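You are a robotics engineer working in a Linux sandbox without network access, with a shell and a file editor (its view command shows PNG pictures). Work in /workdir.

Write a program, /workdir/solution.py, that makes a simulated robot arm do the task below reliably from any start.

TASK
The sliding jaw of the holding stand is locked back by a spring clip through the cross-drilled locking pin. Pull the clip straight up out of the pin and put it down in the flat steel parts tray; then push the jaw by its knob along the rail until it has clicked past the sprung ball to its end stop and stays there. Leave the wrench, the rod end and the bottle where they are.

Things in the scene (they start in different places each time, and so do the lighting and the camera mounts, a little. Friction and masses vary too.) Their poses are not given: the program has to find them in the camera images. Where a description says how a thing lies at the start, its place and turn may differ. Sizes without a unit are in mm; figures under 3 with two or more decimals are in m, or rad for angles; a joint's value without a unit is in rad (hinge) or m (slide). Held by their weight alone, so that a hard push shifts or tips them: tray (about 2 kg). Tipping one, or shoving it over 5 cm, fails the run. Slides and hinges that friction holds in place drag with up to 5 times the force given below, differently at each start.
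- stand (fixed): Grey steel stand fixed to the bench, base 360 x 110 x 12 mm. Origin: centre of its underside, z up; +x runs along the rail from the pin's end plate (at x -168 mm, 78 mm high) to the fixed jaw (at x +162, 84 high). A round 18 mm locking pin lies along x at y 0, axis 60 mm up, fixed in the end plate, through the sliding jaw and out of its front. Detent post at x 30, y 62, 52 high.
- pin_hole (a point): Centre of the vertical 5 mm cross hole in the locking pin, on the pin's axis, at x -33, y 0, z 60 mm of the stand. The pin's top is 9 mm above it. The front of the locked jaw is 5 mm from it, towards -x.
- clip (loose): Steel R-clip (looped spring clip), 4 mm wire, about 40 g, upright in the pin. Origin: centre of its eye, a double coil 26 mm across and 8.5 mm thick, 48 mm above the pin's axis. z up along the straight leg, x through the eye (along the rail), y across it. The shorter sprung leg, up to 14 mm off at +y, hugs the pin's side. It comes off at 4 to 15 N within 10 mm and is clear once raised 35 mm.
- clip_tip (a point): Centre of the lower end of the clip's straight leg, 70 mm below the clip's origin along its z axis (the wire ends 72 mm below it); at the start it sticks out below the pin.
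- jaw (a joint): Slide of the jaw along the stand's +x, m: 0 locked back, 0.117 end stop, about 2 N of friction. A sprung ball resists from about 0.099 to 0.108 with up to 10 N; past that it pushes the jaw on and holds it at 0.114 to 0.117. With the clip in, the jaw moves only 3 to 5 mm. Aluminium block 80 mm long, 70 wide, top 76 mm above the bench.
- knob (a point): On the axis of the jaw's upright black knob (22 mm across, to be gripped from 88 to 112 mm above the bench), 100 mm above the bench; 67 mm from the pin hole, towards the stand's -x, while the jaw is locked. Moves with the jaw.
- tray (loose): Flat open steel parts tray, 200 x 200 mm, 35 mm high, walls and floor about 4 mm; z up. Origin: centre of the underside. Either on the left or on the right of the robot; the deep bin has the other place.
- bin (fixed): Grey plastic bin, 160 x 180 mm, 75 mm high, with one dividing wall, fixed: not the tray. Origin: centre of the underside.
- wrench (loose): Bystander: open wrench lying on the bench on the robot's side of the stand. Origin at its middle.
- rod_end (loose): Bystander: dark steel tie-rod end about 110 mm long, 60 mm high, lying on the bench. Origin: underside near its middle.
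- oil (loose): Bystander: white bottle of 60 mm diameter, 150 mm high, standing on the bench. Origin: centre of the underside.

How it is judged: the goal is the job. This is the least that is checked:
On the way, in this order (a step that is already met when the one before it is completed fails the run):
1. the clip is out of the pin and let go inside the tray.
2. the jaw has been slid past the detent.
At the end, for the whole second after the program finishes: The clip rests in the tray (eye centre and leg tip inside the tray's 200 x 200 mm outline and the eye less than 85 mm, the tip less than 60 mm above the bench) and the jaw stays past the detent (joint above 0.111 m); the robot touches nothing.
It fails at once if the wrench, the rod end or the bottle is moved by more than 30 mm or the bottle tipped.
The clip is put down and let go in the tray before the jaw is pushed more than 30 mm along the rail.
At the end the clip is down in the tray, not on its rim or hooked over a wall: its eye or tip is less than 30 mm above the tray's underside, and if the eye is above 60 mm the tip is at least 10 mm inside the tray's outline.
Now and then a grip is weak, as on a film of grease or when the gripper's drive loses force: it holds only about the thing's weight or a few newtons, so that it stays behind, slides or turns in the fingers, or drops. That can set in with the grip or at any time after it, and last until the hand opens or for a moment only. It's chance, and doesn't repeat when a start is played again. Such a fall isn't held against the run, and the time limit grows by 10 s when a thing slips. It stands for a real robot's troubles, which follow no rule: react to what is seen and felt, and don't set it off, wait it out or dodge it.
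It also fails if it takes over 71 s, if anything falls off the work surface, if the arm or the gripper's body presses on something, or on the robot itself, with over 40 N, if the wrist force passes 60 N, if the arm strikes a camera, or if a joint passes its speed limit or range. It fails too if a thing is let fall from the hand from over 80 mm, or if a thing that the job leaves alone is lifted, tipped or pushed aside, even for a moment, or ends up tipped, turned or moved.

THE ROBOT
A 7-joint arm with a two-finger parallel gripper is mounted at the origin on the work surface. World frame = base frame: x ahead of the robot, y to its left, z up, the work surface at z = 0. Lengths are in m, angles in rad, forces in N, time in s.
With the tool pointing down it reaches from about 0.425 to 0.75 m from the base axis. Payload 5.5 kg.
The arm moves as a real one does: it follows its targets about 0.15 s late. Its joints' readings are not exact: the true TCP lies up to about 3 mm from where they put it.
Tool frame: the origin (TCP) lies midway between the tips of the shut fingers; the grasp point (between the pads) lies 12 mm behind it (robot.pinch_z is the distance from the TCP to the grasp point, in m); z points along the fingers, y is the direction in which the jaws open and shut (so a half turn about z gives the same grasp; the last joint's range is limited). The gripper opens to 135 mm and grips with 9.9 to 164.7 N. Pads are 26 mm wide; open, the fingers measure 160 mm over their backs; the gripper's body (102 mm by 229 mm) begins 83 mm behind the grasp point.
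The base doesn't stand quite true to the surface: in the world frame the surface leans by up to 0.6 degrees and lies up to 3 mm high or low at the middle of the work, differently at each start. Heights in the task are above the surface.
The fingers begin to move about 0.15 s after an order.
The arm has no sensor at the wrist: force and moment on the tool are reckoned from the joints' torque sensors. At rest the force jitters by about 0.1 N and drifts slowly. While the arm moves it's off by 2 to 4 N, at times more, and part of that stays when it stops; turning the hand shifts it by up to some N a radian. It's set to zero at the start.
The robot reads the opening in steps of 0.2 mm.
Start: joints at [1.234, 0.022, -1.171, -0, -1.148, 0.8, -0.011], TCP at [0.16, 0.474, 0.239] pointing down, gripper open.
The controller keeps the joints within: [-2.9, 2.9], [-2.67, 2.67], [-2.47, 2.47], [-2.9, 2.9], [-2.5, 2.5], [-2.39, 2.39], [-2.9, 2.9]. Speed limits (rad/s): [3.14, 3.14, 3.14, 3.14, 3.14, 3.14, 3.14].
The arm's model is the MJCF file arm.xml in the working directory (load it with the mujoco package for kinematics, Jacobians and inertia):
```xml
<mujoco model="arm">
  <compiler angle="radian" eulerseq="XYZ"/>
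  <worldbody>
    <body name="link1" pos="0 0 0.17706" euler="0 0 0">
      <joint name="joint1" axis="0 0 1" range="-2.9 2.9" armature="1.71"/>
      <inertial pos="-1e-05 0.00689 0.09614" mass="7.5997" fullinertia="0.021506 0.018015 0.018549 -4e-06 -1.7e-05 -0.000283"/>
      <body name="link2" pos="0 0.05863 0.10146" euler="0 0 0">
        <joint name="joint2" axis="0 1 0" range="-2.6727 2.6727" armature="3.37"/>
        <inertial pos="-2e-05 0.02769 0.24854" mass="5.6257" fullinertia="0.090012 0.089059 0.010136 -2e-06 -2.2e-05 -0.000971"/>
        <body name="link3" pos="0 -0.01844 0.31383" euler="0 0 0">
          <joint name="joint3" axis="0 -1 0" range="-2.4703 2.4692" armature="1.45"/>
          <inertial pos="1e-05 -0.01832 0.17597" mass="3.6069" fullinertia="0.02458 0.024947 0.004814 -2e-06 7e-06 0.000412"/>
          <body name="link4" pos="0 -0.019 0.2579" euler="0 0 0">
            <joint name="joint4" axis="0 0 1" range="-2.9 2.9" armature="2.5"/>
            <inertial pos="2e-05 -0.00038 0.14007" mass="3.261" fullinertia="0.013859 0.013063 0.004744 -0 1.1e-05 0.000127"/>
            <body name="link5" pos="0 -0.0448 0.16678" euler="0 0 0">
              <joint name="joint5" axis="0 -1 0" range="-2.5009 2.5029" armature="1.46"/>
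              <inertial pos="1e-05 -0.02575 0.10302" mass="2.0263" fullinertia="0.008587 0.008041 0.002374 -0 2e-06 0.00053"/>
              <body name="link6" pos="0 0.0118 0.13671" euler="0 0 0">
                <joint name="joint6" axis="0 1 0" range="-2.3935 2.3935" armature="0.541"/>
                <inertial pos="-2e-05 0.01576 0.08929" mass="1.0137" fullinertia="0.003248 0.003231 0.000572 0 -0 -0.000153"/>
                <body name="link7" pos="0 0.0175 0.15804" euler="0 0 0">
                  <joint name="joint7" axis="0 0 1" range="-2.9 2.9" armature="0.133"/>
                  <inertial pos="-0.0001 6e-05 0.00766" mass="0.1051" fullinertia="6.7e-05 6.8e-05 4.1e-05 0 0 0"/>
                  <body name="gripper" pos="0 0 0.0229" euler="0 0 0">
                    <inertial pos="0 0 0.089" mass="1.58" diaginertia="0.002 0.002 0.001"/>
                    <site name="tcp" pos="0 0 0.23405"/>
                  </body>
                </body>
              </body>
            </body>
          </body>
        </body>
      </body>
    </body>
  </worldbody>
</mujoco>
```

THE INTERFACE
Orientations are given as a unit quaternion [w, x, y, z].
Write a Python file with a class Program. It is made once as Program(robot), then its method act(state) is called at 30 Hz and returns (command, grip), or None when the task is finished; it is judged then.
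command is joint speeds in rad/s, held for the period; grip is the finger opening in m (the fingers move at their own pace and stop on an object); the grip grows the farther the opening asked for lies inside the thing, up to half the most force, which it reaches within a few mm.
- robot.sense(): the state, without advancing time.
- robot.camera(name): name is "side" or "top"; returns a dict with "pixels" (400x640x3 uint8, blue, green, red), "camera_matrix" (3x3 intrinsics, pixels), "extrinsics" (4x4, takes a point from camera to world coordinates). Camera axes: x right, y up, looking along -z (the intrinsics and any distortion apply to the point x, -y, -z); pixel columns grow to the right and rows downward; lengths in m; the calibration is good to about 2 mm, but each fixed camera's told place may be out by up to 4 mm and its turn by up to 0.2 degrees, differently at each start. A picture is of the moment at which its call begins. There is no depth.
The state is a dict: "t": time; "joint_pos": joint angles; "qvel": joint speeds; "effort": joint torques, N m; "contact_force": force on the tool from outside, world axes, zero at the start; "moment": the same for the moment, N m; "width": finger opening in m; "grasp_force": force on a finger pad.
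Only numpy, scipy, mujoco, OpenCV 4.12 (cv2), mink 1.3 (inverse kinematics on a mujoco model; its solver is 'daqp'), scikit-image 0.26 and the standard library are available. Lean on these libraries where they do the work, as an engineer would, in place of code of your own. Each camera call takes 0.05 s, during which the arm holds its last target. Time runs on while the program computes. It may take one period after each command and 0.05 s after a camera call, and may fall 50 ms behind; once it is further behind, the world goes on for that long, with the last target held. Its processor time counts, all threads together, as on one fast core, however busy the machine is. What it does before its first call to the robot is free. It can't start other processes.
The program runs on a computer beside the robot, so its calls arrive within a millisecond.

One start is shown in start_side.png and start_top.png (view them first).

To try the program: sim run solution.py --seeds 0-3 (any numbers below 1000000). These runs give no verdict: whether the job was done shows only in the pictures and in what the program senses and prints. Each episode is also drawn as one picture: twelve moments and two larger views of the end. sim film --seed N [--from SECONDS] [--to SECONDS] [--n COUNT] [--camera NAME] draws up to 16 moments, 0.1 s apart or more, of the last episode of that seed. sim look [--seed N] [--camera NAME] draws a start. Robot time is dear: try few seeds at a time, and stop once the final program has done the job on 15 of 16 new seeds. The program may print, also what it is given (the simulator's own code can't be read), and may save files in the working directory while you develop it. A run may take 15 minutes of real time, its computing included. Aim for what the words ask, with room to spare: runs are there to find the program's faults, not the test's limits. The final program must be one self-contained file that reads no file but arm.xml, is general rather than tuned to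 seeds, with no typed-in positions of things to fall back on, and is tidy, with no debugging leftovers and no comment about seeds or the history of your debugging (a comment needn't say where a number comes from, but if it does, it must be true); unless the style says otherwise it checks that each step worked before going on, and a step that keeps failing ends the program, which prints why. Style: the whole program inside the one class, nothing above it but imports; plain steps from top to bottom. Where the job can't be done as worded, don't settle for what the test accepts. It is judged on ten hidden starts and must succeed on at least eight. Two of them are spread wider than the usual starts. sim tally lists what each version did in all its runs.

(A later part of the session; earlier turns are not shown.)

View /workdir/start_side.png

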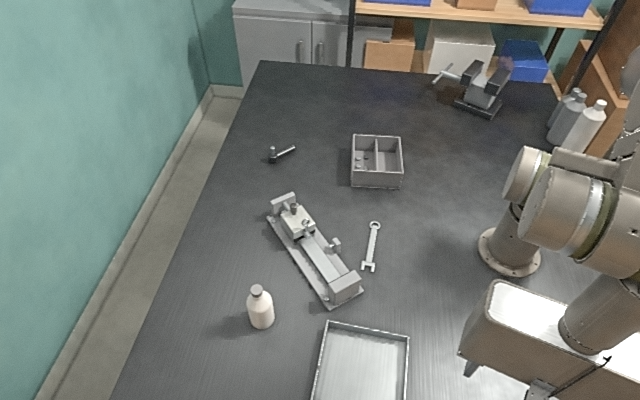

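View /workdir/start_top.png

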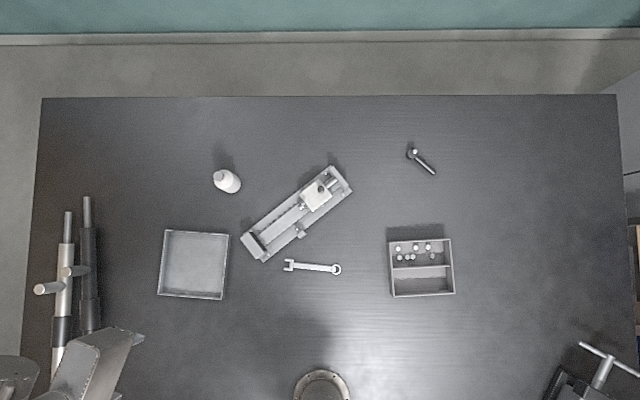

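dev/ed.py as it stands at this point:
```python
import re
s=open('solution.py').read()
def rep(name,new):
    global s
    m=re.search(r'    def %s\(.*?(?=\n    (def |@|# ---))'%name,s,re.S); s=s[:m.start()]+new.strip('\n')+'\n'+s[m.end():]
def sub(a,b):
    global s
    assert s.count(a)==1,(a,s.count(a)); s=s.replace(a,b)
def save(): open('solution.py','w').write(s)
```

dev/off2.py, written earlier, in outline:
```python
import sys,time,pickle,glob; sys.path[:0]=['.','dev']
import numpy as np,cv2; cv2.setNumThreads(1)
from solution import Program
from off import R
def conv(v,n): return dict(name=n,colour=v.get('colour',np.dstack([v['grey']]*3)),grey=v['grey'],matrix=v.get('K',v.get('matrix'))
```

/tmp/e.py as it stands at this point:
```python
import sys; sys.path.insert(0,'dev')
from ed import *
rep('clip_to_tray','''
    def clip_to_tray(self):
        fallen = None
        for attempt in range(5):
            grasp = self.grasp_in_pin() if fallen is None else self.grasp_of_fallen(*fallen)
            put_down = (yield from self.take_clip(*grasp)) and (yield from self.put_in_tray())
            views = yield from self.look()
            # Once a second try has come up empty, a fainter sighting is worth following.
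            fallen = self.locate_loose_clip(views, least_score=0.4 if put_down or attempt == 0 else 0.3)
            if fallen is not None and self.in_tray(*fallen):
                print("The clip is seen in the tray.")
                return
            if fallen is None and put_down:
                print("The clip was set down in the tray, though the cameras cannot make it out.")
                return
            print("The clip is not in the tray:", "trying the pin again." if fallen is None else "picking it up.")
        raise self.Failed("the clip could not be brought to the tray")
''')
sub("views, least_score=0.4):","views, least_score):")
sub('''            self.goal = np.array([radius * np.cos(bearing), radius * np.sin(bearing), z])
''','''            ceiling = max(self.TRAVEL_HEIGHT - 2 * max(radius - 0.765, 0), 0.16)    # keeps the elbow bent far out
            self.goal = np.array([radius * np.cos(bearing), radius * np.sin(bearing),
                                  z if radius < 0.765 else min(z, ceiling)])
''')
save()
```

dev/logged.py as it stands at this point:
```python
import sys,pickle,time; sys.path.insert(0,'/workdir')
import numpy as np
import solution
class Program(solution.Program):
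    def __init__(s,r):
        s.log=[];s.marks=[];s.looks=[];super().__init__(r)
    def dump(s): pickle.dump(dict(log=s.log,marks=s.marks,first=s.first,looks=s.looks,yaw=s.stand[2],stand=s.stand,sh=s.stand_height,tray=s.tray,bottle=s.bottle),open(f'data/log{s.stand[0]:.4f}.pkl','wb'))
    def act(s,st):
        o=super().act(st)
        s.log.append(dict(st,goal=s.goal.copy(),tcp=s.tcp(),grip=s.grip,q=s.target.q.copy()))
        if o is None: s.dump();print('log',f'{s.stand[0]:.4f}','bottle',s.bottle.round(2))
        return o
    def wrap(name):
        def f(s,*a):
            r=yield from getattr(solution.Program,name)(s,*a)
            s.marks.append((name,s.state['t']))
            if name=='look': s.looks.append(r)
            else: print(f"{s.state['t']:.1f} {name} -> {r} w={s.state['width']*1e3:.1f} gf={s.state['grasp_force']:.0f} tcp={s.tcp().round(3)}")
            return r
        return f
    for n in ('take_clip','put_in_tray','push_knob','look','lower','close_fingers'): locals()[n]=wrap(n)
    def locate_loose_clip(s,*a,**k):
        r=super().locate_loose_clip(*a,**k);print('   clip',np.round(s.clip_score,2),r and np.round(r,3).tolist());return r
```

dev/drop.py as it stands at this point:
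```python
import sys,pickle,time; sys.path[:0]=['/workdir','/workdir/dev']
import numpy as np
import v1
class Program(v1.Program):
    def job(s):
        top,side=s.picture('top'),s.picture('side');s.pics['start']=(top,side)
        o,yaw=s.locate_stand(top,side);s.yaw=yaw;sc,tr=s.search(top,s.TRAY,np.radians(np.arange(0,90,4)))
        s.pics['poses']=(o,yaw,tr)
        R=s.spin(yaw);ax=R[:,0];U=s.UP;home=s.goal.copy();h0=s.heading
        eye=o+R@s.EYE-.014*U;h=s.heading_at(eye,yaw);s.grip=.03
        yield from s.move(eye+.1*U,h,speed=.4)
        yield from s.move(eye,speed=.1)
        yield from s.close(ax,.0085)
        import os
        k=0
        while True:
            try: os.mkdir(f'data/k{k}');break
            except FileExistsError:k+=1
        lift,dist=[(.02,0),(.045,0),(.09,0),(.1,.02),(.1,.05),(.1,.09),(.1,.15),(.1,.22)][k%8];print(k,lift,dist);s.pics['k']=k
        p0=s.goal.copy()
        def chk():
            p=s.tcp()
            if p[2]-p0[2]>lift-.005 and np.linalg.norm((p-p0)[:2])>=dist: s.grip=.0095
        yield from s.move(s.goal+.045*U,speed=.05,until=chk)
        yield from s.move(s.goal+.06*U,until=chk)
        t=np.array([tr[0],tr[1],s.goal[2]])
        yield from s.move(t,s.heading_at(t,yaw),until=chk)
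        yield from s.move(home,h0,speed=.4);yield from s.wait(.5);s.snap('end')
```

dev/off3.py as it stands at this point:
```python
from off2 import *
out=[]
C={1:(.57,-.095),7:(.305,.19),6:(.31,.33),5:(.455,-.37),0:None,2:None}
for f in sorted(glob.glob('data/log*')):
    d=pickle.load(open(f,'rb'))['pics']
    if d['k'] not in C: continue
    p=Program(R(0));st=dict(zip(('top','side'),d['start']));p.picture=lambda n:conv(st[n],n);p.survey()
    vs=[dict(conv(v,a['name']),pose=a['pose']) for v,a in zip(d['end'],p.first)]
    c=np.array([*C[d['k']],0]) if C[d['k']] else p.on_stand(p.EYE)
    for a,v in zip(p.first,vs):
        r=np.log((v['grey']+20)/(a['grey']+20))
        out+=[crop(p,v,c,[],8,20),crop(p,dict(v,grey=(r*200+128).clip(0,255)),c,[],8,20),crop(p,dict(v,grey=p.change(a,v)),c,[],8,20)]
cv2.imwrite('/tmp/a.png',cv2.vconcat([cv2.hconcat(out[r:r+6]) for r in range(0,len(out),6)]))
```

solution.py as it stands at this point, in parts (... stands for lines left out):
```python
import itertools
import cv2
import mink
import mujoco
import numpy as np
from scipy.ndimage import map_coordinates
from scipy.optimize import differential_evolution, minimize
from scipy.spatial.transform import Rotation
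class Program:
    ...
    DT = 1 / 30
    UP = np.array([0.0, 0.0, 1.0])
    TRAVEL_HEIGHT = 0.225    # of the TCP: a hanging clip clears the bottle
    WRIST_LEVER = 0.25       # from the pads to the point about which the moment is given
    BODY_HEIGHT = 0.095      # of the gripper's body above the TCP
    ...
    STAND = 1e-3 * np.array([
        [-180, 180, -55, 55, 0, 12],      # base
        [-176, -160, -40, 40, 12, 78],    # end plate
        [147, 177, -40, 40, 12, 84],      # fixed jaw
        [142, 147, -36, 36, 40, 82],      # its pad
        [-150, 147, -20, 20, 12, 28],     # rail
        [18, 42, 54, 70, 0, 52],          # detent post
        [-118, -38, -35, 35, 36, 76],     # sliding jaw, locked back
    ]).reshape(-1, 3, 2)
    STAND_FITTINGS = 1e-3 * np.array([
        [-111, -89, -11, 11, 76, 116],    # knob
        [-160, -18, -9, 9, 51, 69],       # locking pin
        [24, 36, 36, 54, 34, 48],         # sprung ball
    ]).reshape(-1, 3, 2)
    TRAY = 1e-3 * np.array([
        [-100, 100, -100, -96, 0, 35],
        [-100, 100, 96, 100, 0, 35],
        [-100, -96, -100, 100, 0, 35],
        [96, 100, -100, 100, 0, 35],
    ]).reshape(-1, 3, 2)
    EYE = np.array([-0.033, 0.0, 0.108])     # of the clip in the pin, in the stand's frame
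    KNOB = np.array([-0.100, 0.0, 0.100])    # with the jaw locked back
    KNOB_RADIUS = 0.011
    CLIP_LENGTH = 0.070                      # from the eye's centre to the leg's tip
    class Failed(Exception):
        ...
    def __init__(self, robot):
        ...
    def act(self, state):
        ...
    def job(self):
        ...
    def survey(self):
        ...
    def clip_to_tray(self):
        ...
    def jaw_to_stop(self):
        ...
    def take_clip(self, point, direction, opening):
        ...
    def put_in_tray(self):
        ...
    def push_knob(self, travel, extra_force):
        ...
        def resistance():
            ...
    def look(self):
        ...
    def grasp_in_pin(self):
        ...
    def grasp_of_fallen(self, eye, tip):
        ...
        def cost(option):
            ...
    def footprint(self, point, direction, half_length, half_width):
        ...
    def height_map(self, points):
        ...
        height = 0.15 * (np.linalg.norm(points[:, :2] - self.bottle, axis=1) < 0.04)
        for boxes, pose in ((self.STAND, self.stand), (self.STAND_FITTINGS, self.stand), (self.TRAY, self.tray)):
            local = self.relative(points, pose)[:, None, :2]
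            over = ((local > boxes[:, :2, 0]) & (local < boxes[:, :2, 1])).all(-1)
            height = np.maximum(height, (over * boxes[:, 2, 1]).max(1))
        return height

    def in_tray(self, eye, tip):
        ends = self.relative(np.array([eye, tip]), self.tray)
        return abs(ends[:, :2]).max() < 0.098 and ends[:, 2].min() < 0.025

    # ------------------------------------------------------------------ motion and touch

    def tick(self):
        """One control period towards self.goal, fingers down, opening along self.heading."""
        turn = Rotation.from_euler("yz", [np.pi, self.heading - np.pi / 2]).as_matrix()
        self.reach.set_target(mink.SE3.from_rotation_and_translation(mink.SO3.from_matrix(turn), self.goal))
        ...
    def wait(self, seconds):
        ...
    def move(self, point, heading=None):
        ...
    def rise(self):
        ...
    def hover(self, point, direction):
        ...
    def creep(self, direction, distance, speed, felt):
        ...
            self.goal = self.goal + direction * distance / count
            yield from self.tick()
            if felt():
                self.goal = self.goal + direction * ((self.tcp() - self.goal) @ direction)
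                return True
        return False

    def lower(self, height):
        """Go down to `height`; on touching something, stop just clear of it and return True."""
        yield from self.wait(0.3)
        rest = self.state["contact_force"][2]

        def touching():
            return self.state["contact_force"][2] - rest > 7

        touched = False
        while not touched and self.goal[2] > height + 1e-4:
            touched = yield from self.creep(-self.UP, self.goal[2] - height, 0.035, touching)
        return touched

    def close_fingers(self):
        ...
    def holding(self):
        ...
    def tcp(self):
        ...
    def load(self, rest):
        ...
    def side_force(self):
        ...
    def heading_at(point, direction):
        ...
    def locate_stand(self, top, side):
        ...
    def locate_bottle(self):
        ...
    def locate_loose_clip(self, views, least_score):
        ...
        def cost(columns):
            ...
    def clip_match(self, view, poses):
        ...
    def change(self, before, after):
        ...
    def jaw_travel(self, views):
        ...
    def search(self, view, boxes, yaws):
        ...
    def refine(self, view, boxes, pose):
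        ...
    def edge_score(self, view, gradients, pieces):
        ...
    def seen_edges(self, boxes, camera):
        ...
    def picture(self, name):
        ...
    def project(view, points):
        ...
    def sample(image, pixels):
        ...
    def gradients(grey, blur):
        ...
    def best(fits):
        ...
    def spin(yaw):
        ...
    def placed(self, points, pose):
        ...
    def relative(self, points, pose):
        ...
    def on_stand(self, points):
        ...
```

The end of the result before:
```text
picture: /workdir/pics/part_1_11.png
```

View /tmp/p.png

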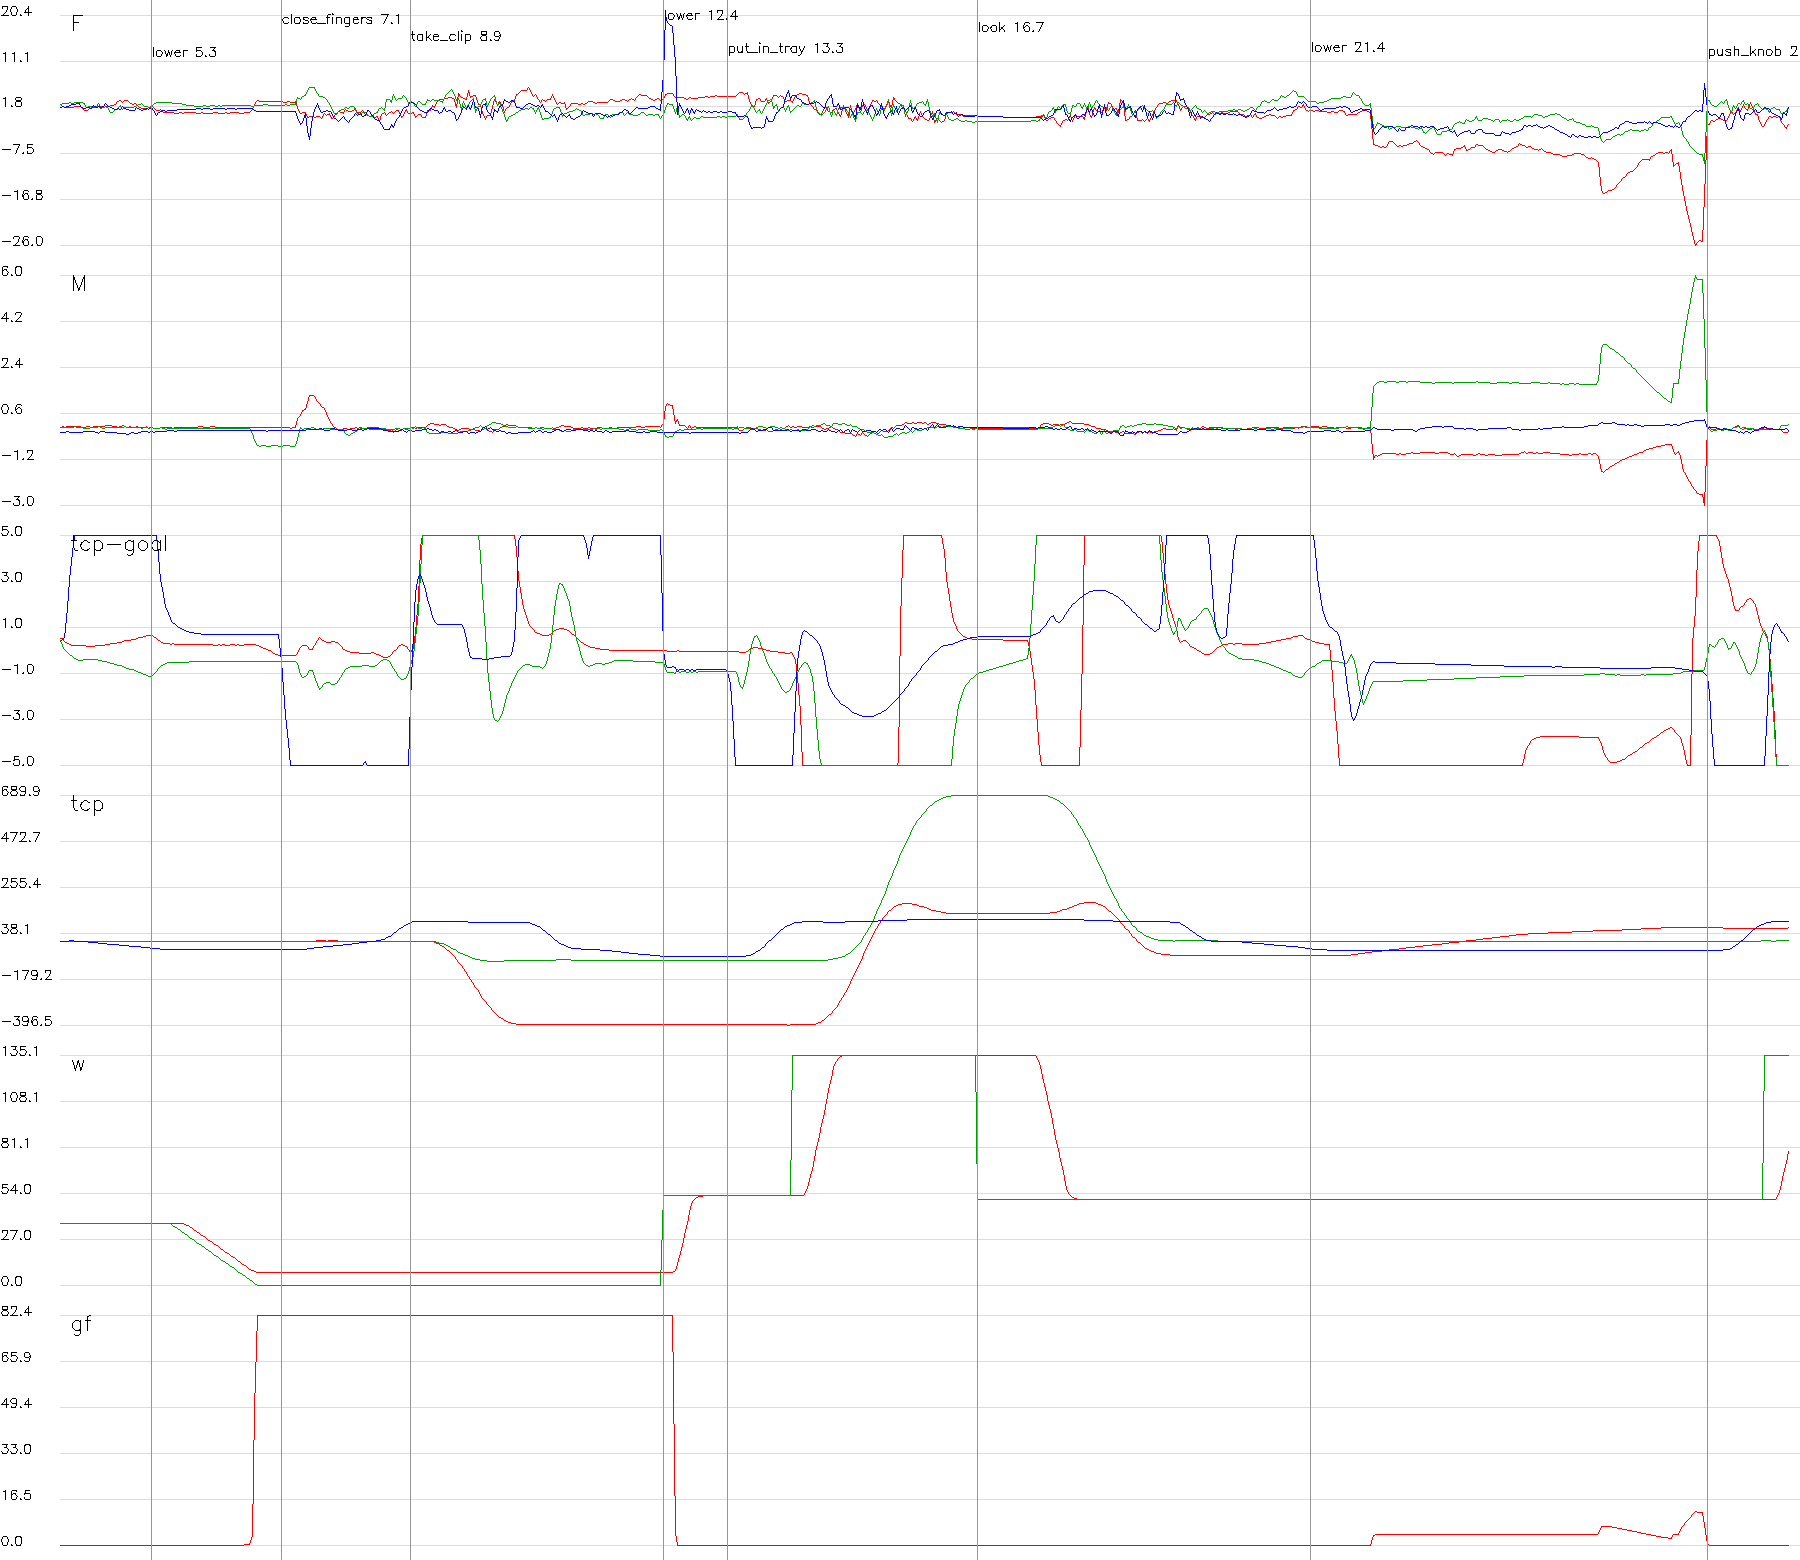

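```bash
cd /workdir; cat > /tmp/e.py <<'E'
import sys; sys.path.insert(0,'dev')
from ed import *
rep('clip_to_tray','''
    def clip_to_tray(self):
        grasp = self.grasp_in_pin()
        for attempt in range(5):
            put_down = (yield from self.take_clip(*grasp)) and (yield from self.put_in_tray())
            score, eye, tip = self.locate_loose_clip((yield from self.look()))
            if score > 0.25 and self.in_tray(eye, tip):
                print("The clip is seen in the tray.")
                return
            if score < 0.5 and put_down:
                print("The clip was set down in the tray, though the cameras cannot make it out.")
                return
            # Faint sightings can be shadows: follow them only after another try has come up empty.
            if score > (0.25 if attempt % 2 else 0.42):
                print("The clip has dropped; picking it up.")
                grasp = self.grasp_of_fallen(eye, tip)
            else:
                print("The clip is neither in the hand nor lying about; trying the pin again.")
                grasp = self.grasp_in_pin()
        raise self.Failed("the clip could not be brought to the tray")
''')
rep('locate_loose_clip','''
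    def locate_loose_clip(self, views):
        """Score, eye and tip of the most clip-like change since the first pictures, away from the pin."""
        top, side = (dict(after, change=self.change(before, after)) for before, after in zip(self.first, views))
        spots = np.mgrid[0.15:0.85:0.003, -0.6:0.6:0.003, 0.004:1].reshape(3, -1).T
        spots = spots[abs(np.linalg.norm(spots, axis=1) - 0.56) < 0.27]
        changed = self.sample(cv2.GaussianBlur(top["change"], (0, 0), 3), self.project(top, spots))
        spots = spots[np.argsort(-changed)]
        # Steel on steel is faint, so the tray gets a search of its own.
        inside = abs(self.relative(spots, self.tray)[:, :2]).max(axis=1) < 0.1
        score, pose = self.best(self.fit_clip(top, side, guesses) for part in (spots[inside], spots[~inside])
                                for guesses in self.flat_guesses(top, part[:500]))
        return score, pose[:3], pose[:3] + Rotation.from_euler("ZYX", pose[3:]).apply([self.CLIP_LENGTH, 0, 0])

    def flat_guesses(self, top, spots):
        """The best poses of a clip lying flat with its eye on one of the spots: a set for each end as the eye."""
        turns = [(yaw, 0, roll) for yaw in np.radians(np.arange(0, 360, 10)) for roll in (0, np.pi)]
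        poses = np.hstack([np.repeat(spots, len(turns), axis=0), np.tile(turns, (len(spots), 1))])
        poses = poses[np.argsort(-self.clip_match(top, poses))]
        poses = poses[np.linalg.norm(poses[:, :2] - poses[0, :2], axis=1) < 0.09]
        same_way = np.cos(poses[:, 3] - poses[0, 3]) > 0
        return poses[same_way][:10], poses[~same_way][:10]

    def fit_clip(self, top, side, guesses):
        """Score and pose of the clip in space, from both cameras, starting from flat guesses."""
        def cost(columns):
            poses = columns.T
            eye_height, tip_height = poses[:, 2], poses[:, 2] - self.CLIP_LENGTH * np.sin(poses[:, 4])
            off_bench = abs(eye_height - 0.004) + abs(tip_height - 0.004) - 10 * np.minimum(tip_height, 0)
            return 0.6 * off_bench - self.clip_match(top, poses) - 0.7 * self.clip_match(side, poses)

        ray = (top["pose"][:3, 3] - guesses[0, :3]) / top["pose"][2, 3]
        starts = np.array([pose + np.append(z * ray, [0, pitch, 0]) for pose, z, pitch in
                           itertools.product(guesses, np.arange(0, 0.1, 0.008), np.arange(-0.9, 1.0, 0.3))])
        starts = starts[np.argsort(cost(starts.T))[:60]]
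        starts += np.random.default_rng(0).normal(size=starts.shape) * [0.002, 0.002, 0.002, 0.05, 0.1, 0.4]
        bounds = [*zip(guesses[0, :2] - 0.2, guesses[0, :2] + 0.2), (0, 0.11), (-1, 7.3), (-1.4, 1.4), (-1.6, 4.8)]
        fit = differential_evolution(cost, bounds, init=starts, maxiter=60, tol=1e-3, rng=0, polish=False,
                                     vectorized=True, updating="deferred")
        return -fit.fun, fit.x
''')
rep('in_tray','''
    def in_tray(self, eye, tip):
        ends = self.relative(np.array([eye, tip]), self.tray)
        return abs(ends[:, :2]).max() < 0.1 and ends[:, 2].min() < 0.028
''')
rep('lower','''
    def lower(self, height):
        """Go slowly down to `height`; stop and return True on touching something."""
        yield from self.wait(0.3)
        rest = self.state["contact_force"][2]
        return (yield from self.creep(-self.UP, self.goal[2] - height, 0.035,
                                      lambda: self.state["contact_force"][2] - rest > 7))
''')
save()
E
python /tmp/e.py
sed -i "s/print('   clip',np.round(s.clip_score,2),r and np.round(r,3).tolist())/print('   clip',round(r[0],2),np.round(r[1:],3).tolist(),'stand frame',s.relative(np.array(r[1:]),s.stand).round(3).tolist());s.found=getattr(s,'found',[])+[r]/; s/looks=s.looks,/looks=s.looks,found=s.found,/" dev/logged.py
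cat > dev/drop2.py <<'E'
import sys,os; sys.path[:0]=['/workdir','/workdir/dev']
import numpy as np, logged
T=[(.025,0),(.04,0),(.07,0),(.105,0),(.12,0),(.1,.003),(.1,.012),(.1,.04)]
class Program(logged.Program):
    def __init__(s,r):
        k=0
        while True:
            try: os.mkdir(f'data/k{k}');break
            except FileExistsError:k+=1
        s.T=T[k%8];print('forced drop at',s.T);s.p0=None;s.td=None;super().__init__(r)
    def act(s,st):
        o=super().act(st)
        if o is None: return o
        if s.p0 is None and st['grasp_force']>70: s.p0=s.goal.copy()
        if s.p0 is not None and s.td is None:
            d=s.goal-s.p0
            if d[2]>s.T[0] and np.hypot(*d[:2])>=s.T[1]: s.td=st['t']
        if s.td and st['t']<s.td+.35: return o[0],.0095
        return o
E
cat > dev/found.py <<'E'
from off2 import *
out=[]
for n in sys.argv[1:]:
    d=pickle.load(open(f'data/log{n}.pkl','rb'));p=Program(R(0))
    for vs,(sc,e,t) in zip(d['looks'],d['found']):
        for v in vs:
            im=crop(p,v,e,[(e,(0,0,255)),(t,(0,255,0))]);cv2.putText(im,f'{n} {sc:.2f}',(2,16),0,.6,(0,255,255));out.append(im)
while len(out)%6: out.append(out[0]*0)
cv2.imwrite('/tmp/a.png',cv2.vconcat([cv2.hconcat(out[r:r+6]) for r in range(0,len(out),6)]))
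E
sim run dev/drop2.py --seeds 14-21 | grep -v drawn | tee /tmp/o; python dev/found.py $(awk '$1=="log"{print $2}' /tmp/o)
```

View /tmp/a.png

```text
seed 14: ran (70.44 s, 4.08 s of it while the program computed)
  peaks (forces smoothed over 0.04 s; joint_speed as a share of its limit): {'wrist_N': 50.09, 'joint_speed': 0.53}
  printed:
    forced drop at (0.105, 0)
    5.3 lower -> False w=36.0 gf=0 tcp=[ 0.685 -0.114  0.101]
    7.4 close_fingers -> None w=7.5 gf=82 tcp=[ 0.686 -0.115  0.095]
    9.2 take_clip -> True w=9.4 gf=0 tcp=[ 0.684 -0.116  0.223]
    10.7 put_in_tray -> False w=0.5 gf=0 tcp=[ 0.353 -0.304  0.226]
       clip 1.15 [[0.573, -0.106, 0.011], [0.562, -0.175, 0.006]] stand frame [[-0.037, 0.113, 0.011], [-0.107, 0.117, 0.006]]
    The clip has dropped; picking it up.
    21.1 lower -> True w=44.0 gf=9 tcp=[ 0.573 -0.108 -0.001]
    22.7 close_fingers -> None w=23.7 gf=84 tcp=[ 0.573 -0.109 -0.001]
    23.6 take_clip -> False w=44.0 gf=0 tcp=[ 0.573 -0.109 -0.001]
       clip 1.17 [[0.575, -0.109, 0.009], [0.577, -0.179, 0.008]] stand frame [[-0.039, 0.111, 0.009], [-0.109, 0.102, 0.008]]
    The clip has dropped; picking it up.
    34.6 lower -> True w=44.0 gf=10 tcp=[ 0.575 -0.112 -0.001]
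    36.7 close_fingers -> None w=23.7 gf=83 tcp=[ 0.578 -0.112 -0.001]
    37.4 take_clip -> False w=43.8 gf=4 tcp=[ 0.579 -0.11  -0.001]
       clip 1.14 [[0.576, -0.107, 0.011], [0.577, -0.177, 0.006]] stand frame [[-0.037, 0.11, 0.011], [-0.107, 0.102, 0.006]]
    The clip has dropped; picking it up.
    48.5 lower -> True w=44.0 gf=20 tcp=[ 0.577 -0.109 -0.001]
    50.6 close_fingers -> None w=23.7 gf=84 tcp=[ 0.58  -0.11  -0.001]
    51.4 take_clip -> False w=44.0 gf=1 tcp=[ 0.58  -0.107 -0.001]
       clip 1.14 [[0.579, -0.107, 0.01], [0.578, -0.176, 0.006]] stand frame [[-0.037, 0.107, 0.01], [-0.106, 0.101, 0.006]]
    The clip has dropped; picking it up.
    62.4 lower -> True w=44.0 gf=26 tcp=[ 0.58  -0.109 -0.001]
    64.0 close_fingers -> None w=23.7 gf=84 tcp=[ 0.58  -0.111 -0.001]
    64.8 take_clip -> False w=44.0 gf=0 tcp=[ 0.579 -0.111 -0.001]
       clip 1.15 [[0.58, -0.109, 0.011], [0.594, -0.177, 0.007]] stand frame [[-0.039, 0.106, 0.011], [-0.106, 0.085, 0.007]]
    The clip has dropped; picking it up.
    Stopped at 68.1 s: the clip could not be brought to the tray.
    log 0.6894 bottle [0.64 0.33]
seed 15: stopped at 20.32 s: the force at the wrist passed 60 N (20.32 s, 1.61 s of it while the program computed)
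  peaks (forces smoothed over 0.04 s; joint_speed as a share of its limit): {'wrist_N': 60.14, 'joint_speed': 0.44}
  printed:
    forced drop at (0.04, 0)
    5.2 lower -> False w=36.0 gf=0 tcp=[ 0.538 -0.035  0.1  ]
    7.0 close_fingers -> None w=7.3 gf=82 tcp=[ 0.538 -0.035  0.094]
    8.8 take_clip -> False w=0.5 gf=0 tcp=[ 0.539 -0.035  0.22 ]
       clip 0.99 [[0.433, 0.009, 0.01], [0.495, -0.023, 0.014]] stand frame [[-0.06, 0.11, 0.01], [-0.048, 0.041, 0.014]]
    The clip has dropped; picking it up.
    18.7 lower -> True w=44.0 gf=18 tcp=[ 0.436  0.008 -0.003]
seed 16: ran (31.47 s, 1.57 s of it while the program computed)
  peaks (forces smoothed over 0.04 s; joint_speed as a share of its limit): {'wrist_N': 27.16, 'joint_speed': 0.53}
  printed:
    forced drop at (0.025, 0)
    5.0 lower -> False w=36.0 gf=0 tcp=[0.538 0.073 0.101]
    7.6 close_fingers -> None w=7.5 gf=82 tcp=[0.535 0.078 0.092]
    9.4 take_clip -> True w=5.9 gf=81 tcp=[0.535 0.08  0.22 ]
    12.7 lower -> True w=5.9 gf=82 tcp=[ 0.482 -0.227  0.086]
    13.6 put_in_tray -> True w=50.9 gf=0 tcp=[ 0.482 -0.227  0.086]
       clip 0.85 [[0.535, -0.172, 0.014], [0.478, -0.212, 0.01]] stand frame [[-0.258, 0.098, 0.014], [-0.272, 0.166, 0.01]]
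    The clip is seen in the tray.
    21.5 lower -> False w=50.1 gf=0 tcp=[0.564 0.011 0.099]
    27.1 push_knob -> None w=50.1 gf=0 tcp=[0.51  0.138 0.092]
    The jaw is seen at 118 mm.
    log 0.5239 bottle [0.66 0.3 ]
seed 17: stopped at 21.01 s: the force at the wrist passed 60 N (21.01 s, 1.57 s of it while the program computed)
  peaks (forces smoothed over 0.04 s; joint_speed as a share of its limit): {'wrist_N': 60.1, 'joint_speed': 0.53}
  printed:
    forced drop at (0.07, 0)
    5.1 lower -> False w=36.0 gf=0 tcp=[ 0.573 -0.016  0.101]
    7.1 close_fingers -> None w=7.5 gf=82 tcp=[ 0.573 -0.018  0.095]
    8.9 take_clip -> True w=9.5 gf=0 tcp=[ 0.574 -0.018  0.221]
    10.3 put_in_tray -> False w=0.5 gf=0 tcp=[ 0.423 -0.403  0.226]
       clip 0.55 [[0.562, 0.054, 0.028], [0.623, 0.084, 0.011]] stand frame [[0.038, 0.004, 0.028], [0.061, -0.06, 0.011]]
    The clip has dropped; picking it up.
    19.8 lower -> True w=44.0 gf=7 tcp=[0.564 0.055 0.031]
seed 18: ran (44.97 s, 2.2 s of it while the program computed)
  peaks (forces smoothed over 0.04 s; joint_speed as a share of its limit): {'wrist_N': 21.22, 'joint_speed': 0.54}
  printed:
    forced drop at (0.12, 0)
    5.3 lower -> False w=36.0 gf=0 tcp=[ 0.672 -0.055  0.101]
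    7.3 close_fingers -> None w=7.5 gf=82 tcp=[ 0.672 -0.056  0.094]
    9.1 take_clip -> True w=8.9 gf=0 tcp=[ 0.669 -0.057  0.223]
    10.5 put_in_tray -> False w=0.5 gf=0 tcp=[ 0.495 -0.442  0.225]
       clip 0.15 [[0.756, -0.062, 0.005], [0.826, -0.068, 0.002]] stand frame [[-0.018, -0.084, 0.005], [-0.007, -0.153, 0.002]]
    The clip is neither in the hand nor lying about; trying the pin again.
    18.2 lower -> False w=36.0 gf=0 tcp=[ 0.672 -0.056  0.101]
    20.0 close_fingers -> None w=7.0 gf=82 tcp=[ 0.672 -0.056  0.094]
    21.8 take_clip -> True w=7.2 gf=82 tcp=[ 0.67  -0.056  0.223]
    25.8 lower -> True w=7.2 gf=82 tcp=[ 0.49  -0.447  0.045]
    26.7 put_in_tray -> True w=52.1 gf=0 tcp=[ 0.49  -0.447  0.045]
       clip 0.5 [[0.504, -0.365, 0.026], [0.483, -0.429, 0.008]] stand frame [[-0.375, 0.082, 0.026], [-0.443, 0.086, 0.008]]
    The clip is seen in the tray.
    35.2 lower -> False w=50.1 gf=0 tcp=[ 0.655 -0.12   0.1  ]
    40.3 push_knob -> None w=50.1 gf=2 tcp=[0.688 0.005 0.091]
    The jaw is seen at 117 mm.
    log 0.6800 bottle [0.66 0.29]
seed 19: ran (73.42 s, 4.18 s of it while the program computed)
  peaks (forces smoothed over 0.04 s; joint_speed as a share of its limit): {'wrist_N': 59.28, 'joint_speed': 0.53}
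  printed:
    forced drop at (0.1, 0.003)
    5.2 lower -> False w=36.0 gf=0 tcp=[0.667 0.005 0.102]
    7.2 close_fingers -> None w=7.3 gf=82 tcp=[0.667 0.003 0.094]
    9.0 take_clip -> True w=7.3 gf=82 tcp=[0.664 0.003 0.223]
    10.5 put_in_tray -> False w=0.5 gf=0 tcp=[ 0.394 -0.242  0.226]
       clip 0.81 [[0.505, -0.136, 0.0], [0.436, -0.143, 0.0]] stand frame [[-0.197, 0.136, 0.0], [-0.216, 0.204, 0.0]]
    The clip has dropped; picking it up.
    20.8 lower -> True w=44.0 gf=25 tcp=[ 0.504 -0.136 -0.002]
    23.4 close_fingers -> None w=23.7 gf=89 tcp=[ 0.502 -0.133 -0.002]
    24.1 take_clip -> False w=43.7 gf=16 tcp=[ 0.505 -0.135 -0.002]
       clip 0.87 [[0.502, -0.132, 0.001], [0.442, -0.142, 0.036]] stand frame [[-0.194, 0.141, 0.001], [-0.214, 0.198, 0.036]]
    The clip has dropped; picking it up.
    35.2 lower -> True w=44.0 gf=11 tcp=[ 0.501 -0.133 -0.002]
    36.7 close_fingers -> None w=23.7 gf=85 tcp=[ 0.501 -0.132 -0.002]
    37.5 take_clip -> False w=44.0 gf=0 tcp=[ 0.502 -0.133 -0.001]
       clip 0.91 [[0.503, -0.13, 0.0], [0.433, -0.135, 0.004]] stand frame [[-0.193, 0.14, 0.0], [-0.208, 0.208, 0.004]]
    The clip has dropped; picking it up.
    48.7 lower -> True w=44.0 gf=27 tcp=[ 0.501 -0.131 -0.002]
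    52.8 close_fingers -> None w=23.6 gf=100 tcp=[ 0.501 -0.128 -0.002]
    53.5 take_clip -> False w=43.7 gf=14 tcp=[ 0.502 -0.13  -0.002]
       clip 0.9 [[0.5, -0.127, 0.0], [0.43, -0.135, 0.005]] stand frame [[-0.19, 0.144, 0.0], [-0.209, 0.211, 0.005]]
    The clip has dropped; picking it up.
    64.6 lower -> True w=44.0 gf=25 tcp=[ 0.498 -0.128 -0.002]
    67.2 close_fingers -> None w=23.7 gf=90 tcp=[ 0.496 -0.124 -0.002]
    67.9 take_clip -> False w=43.7 gf=16 tcp=[ 0.499 -0.127 -0.002]
       clip 0.84 [[0.494, -0.119, 0.059], [0.434, -0.133, 0.026]] stand frame [[-0.183, 0.15, 0.059], [-0.206, 0.207, 0.026]]
    The clip has dropped; picking it up.
    Stopped at 71.1 s: the clip could not be brought to the tray.
    log 0.6717 bottle [0.67 0.29]
seed 20: stopped at 19.79 s: the force at the wrist passed 60 N (19.79 s, 1.57 s of it while the program computed)
  peaks (forces smoothed over 0.04 s; joint_speed as a share of its limit): {'wrist_N': 60.1, 'joint_speed': 0.51}
  printed:
    forced drop at (0.1, 0.012)
    5.2 lower -> False w=36.0 gf=0 tcp=[0.616 0.011 0.101]
    7.5 close_fingers -> None w=7.5 gf=82 tcp=[0.615 0.015 0.093]
    9.3 take_clip -> True w=7.5 gf=82 tcp=[0.616 0.016 0.222]
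    10.7 put_in_tray -> False w=0.5 gf=0 tcp=[0.339 0.339 0.226]
       clip 1.11 [[0.412, 0.132, 0.01], [0.472, 0.167, 0.005]] stand frame [[0.135, 0.166, 0.01], [0.154, 0.099, 0.005]]
    The clip has dropped; picking it up.
    19.7 lower -> True w=44.0 gf=30 tcp=[ 0.415  0.133 -0.002]
seed 21: stopped at 20.05 s: the force at the wrist passed 60 N (20.05 s, 1.62 s of it while the program computed)
  peaks (forces smoothed over 0.04 s; joint_speed as a share of its limit): {'wrist_N': 60.6, 'joint_speed': 0.49}
  printed:
    forced drop at (0.1, 0.04)
    5.2 lower -> False w=36.0 gf=0 tcp=[ 0.618 -0.007  0.101]
    7.3 close_fingers -> None w=7.5 gf=82 tcp=[ 0.617 -0.009  0.094]
    9.1 take_clip -> True w=7.5 gf=82 tcp=[ 0.617 -0.009  0.223]
    10.4 put_in_tray -> False w=0.5 gf=0 tcp=[0.365 0.26  0.226]
       clip 1.01 [[0.503, 0.227, 0.011], [0.509, 0.157, 0.007]] stand frame [[0.147, 0.188, 0.011], [0.083, 0.159, 0.007]]
    The clip has dropped; picking it up.
    19.4 lower -> True w=44.0 gf=13 tcp=[0.504 0.225 0.   ]
8 run
```

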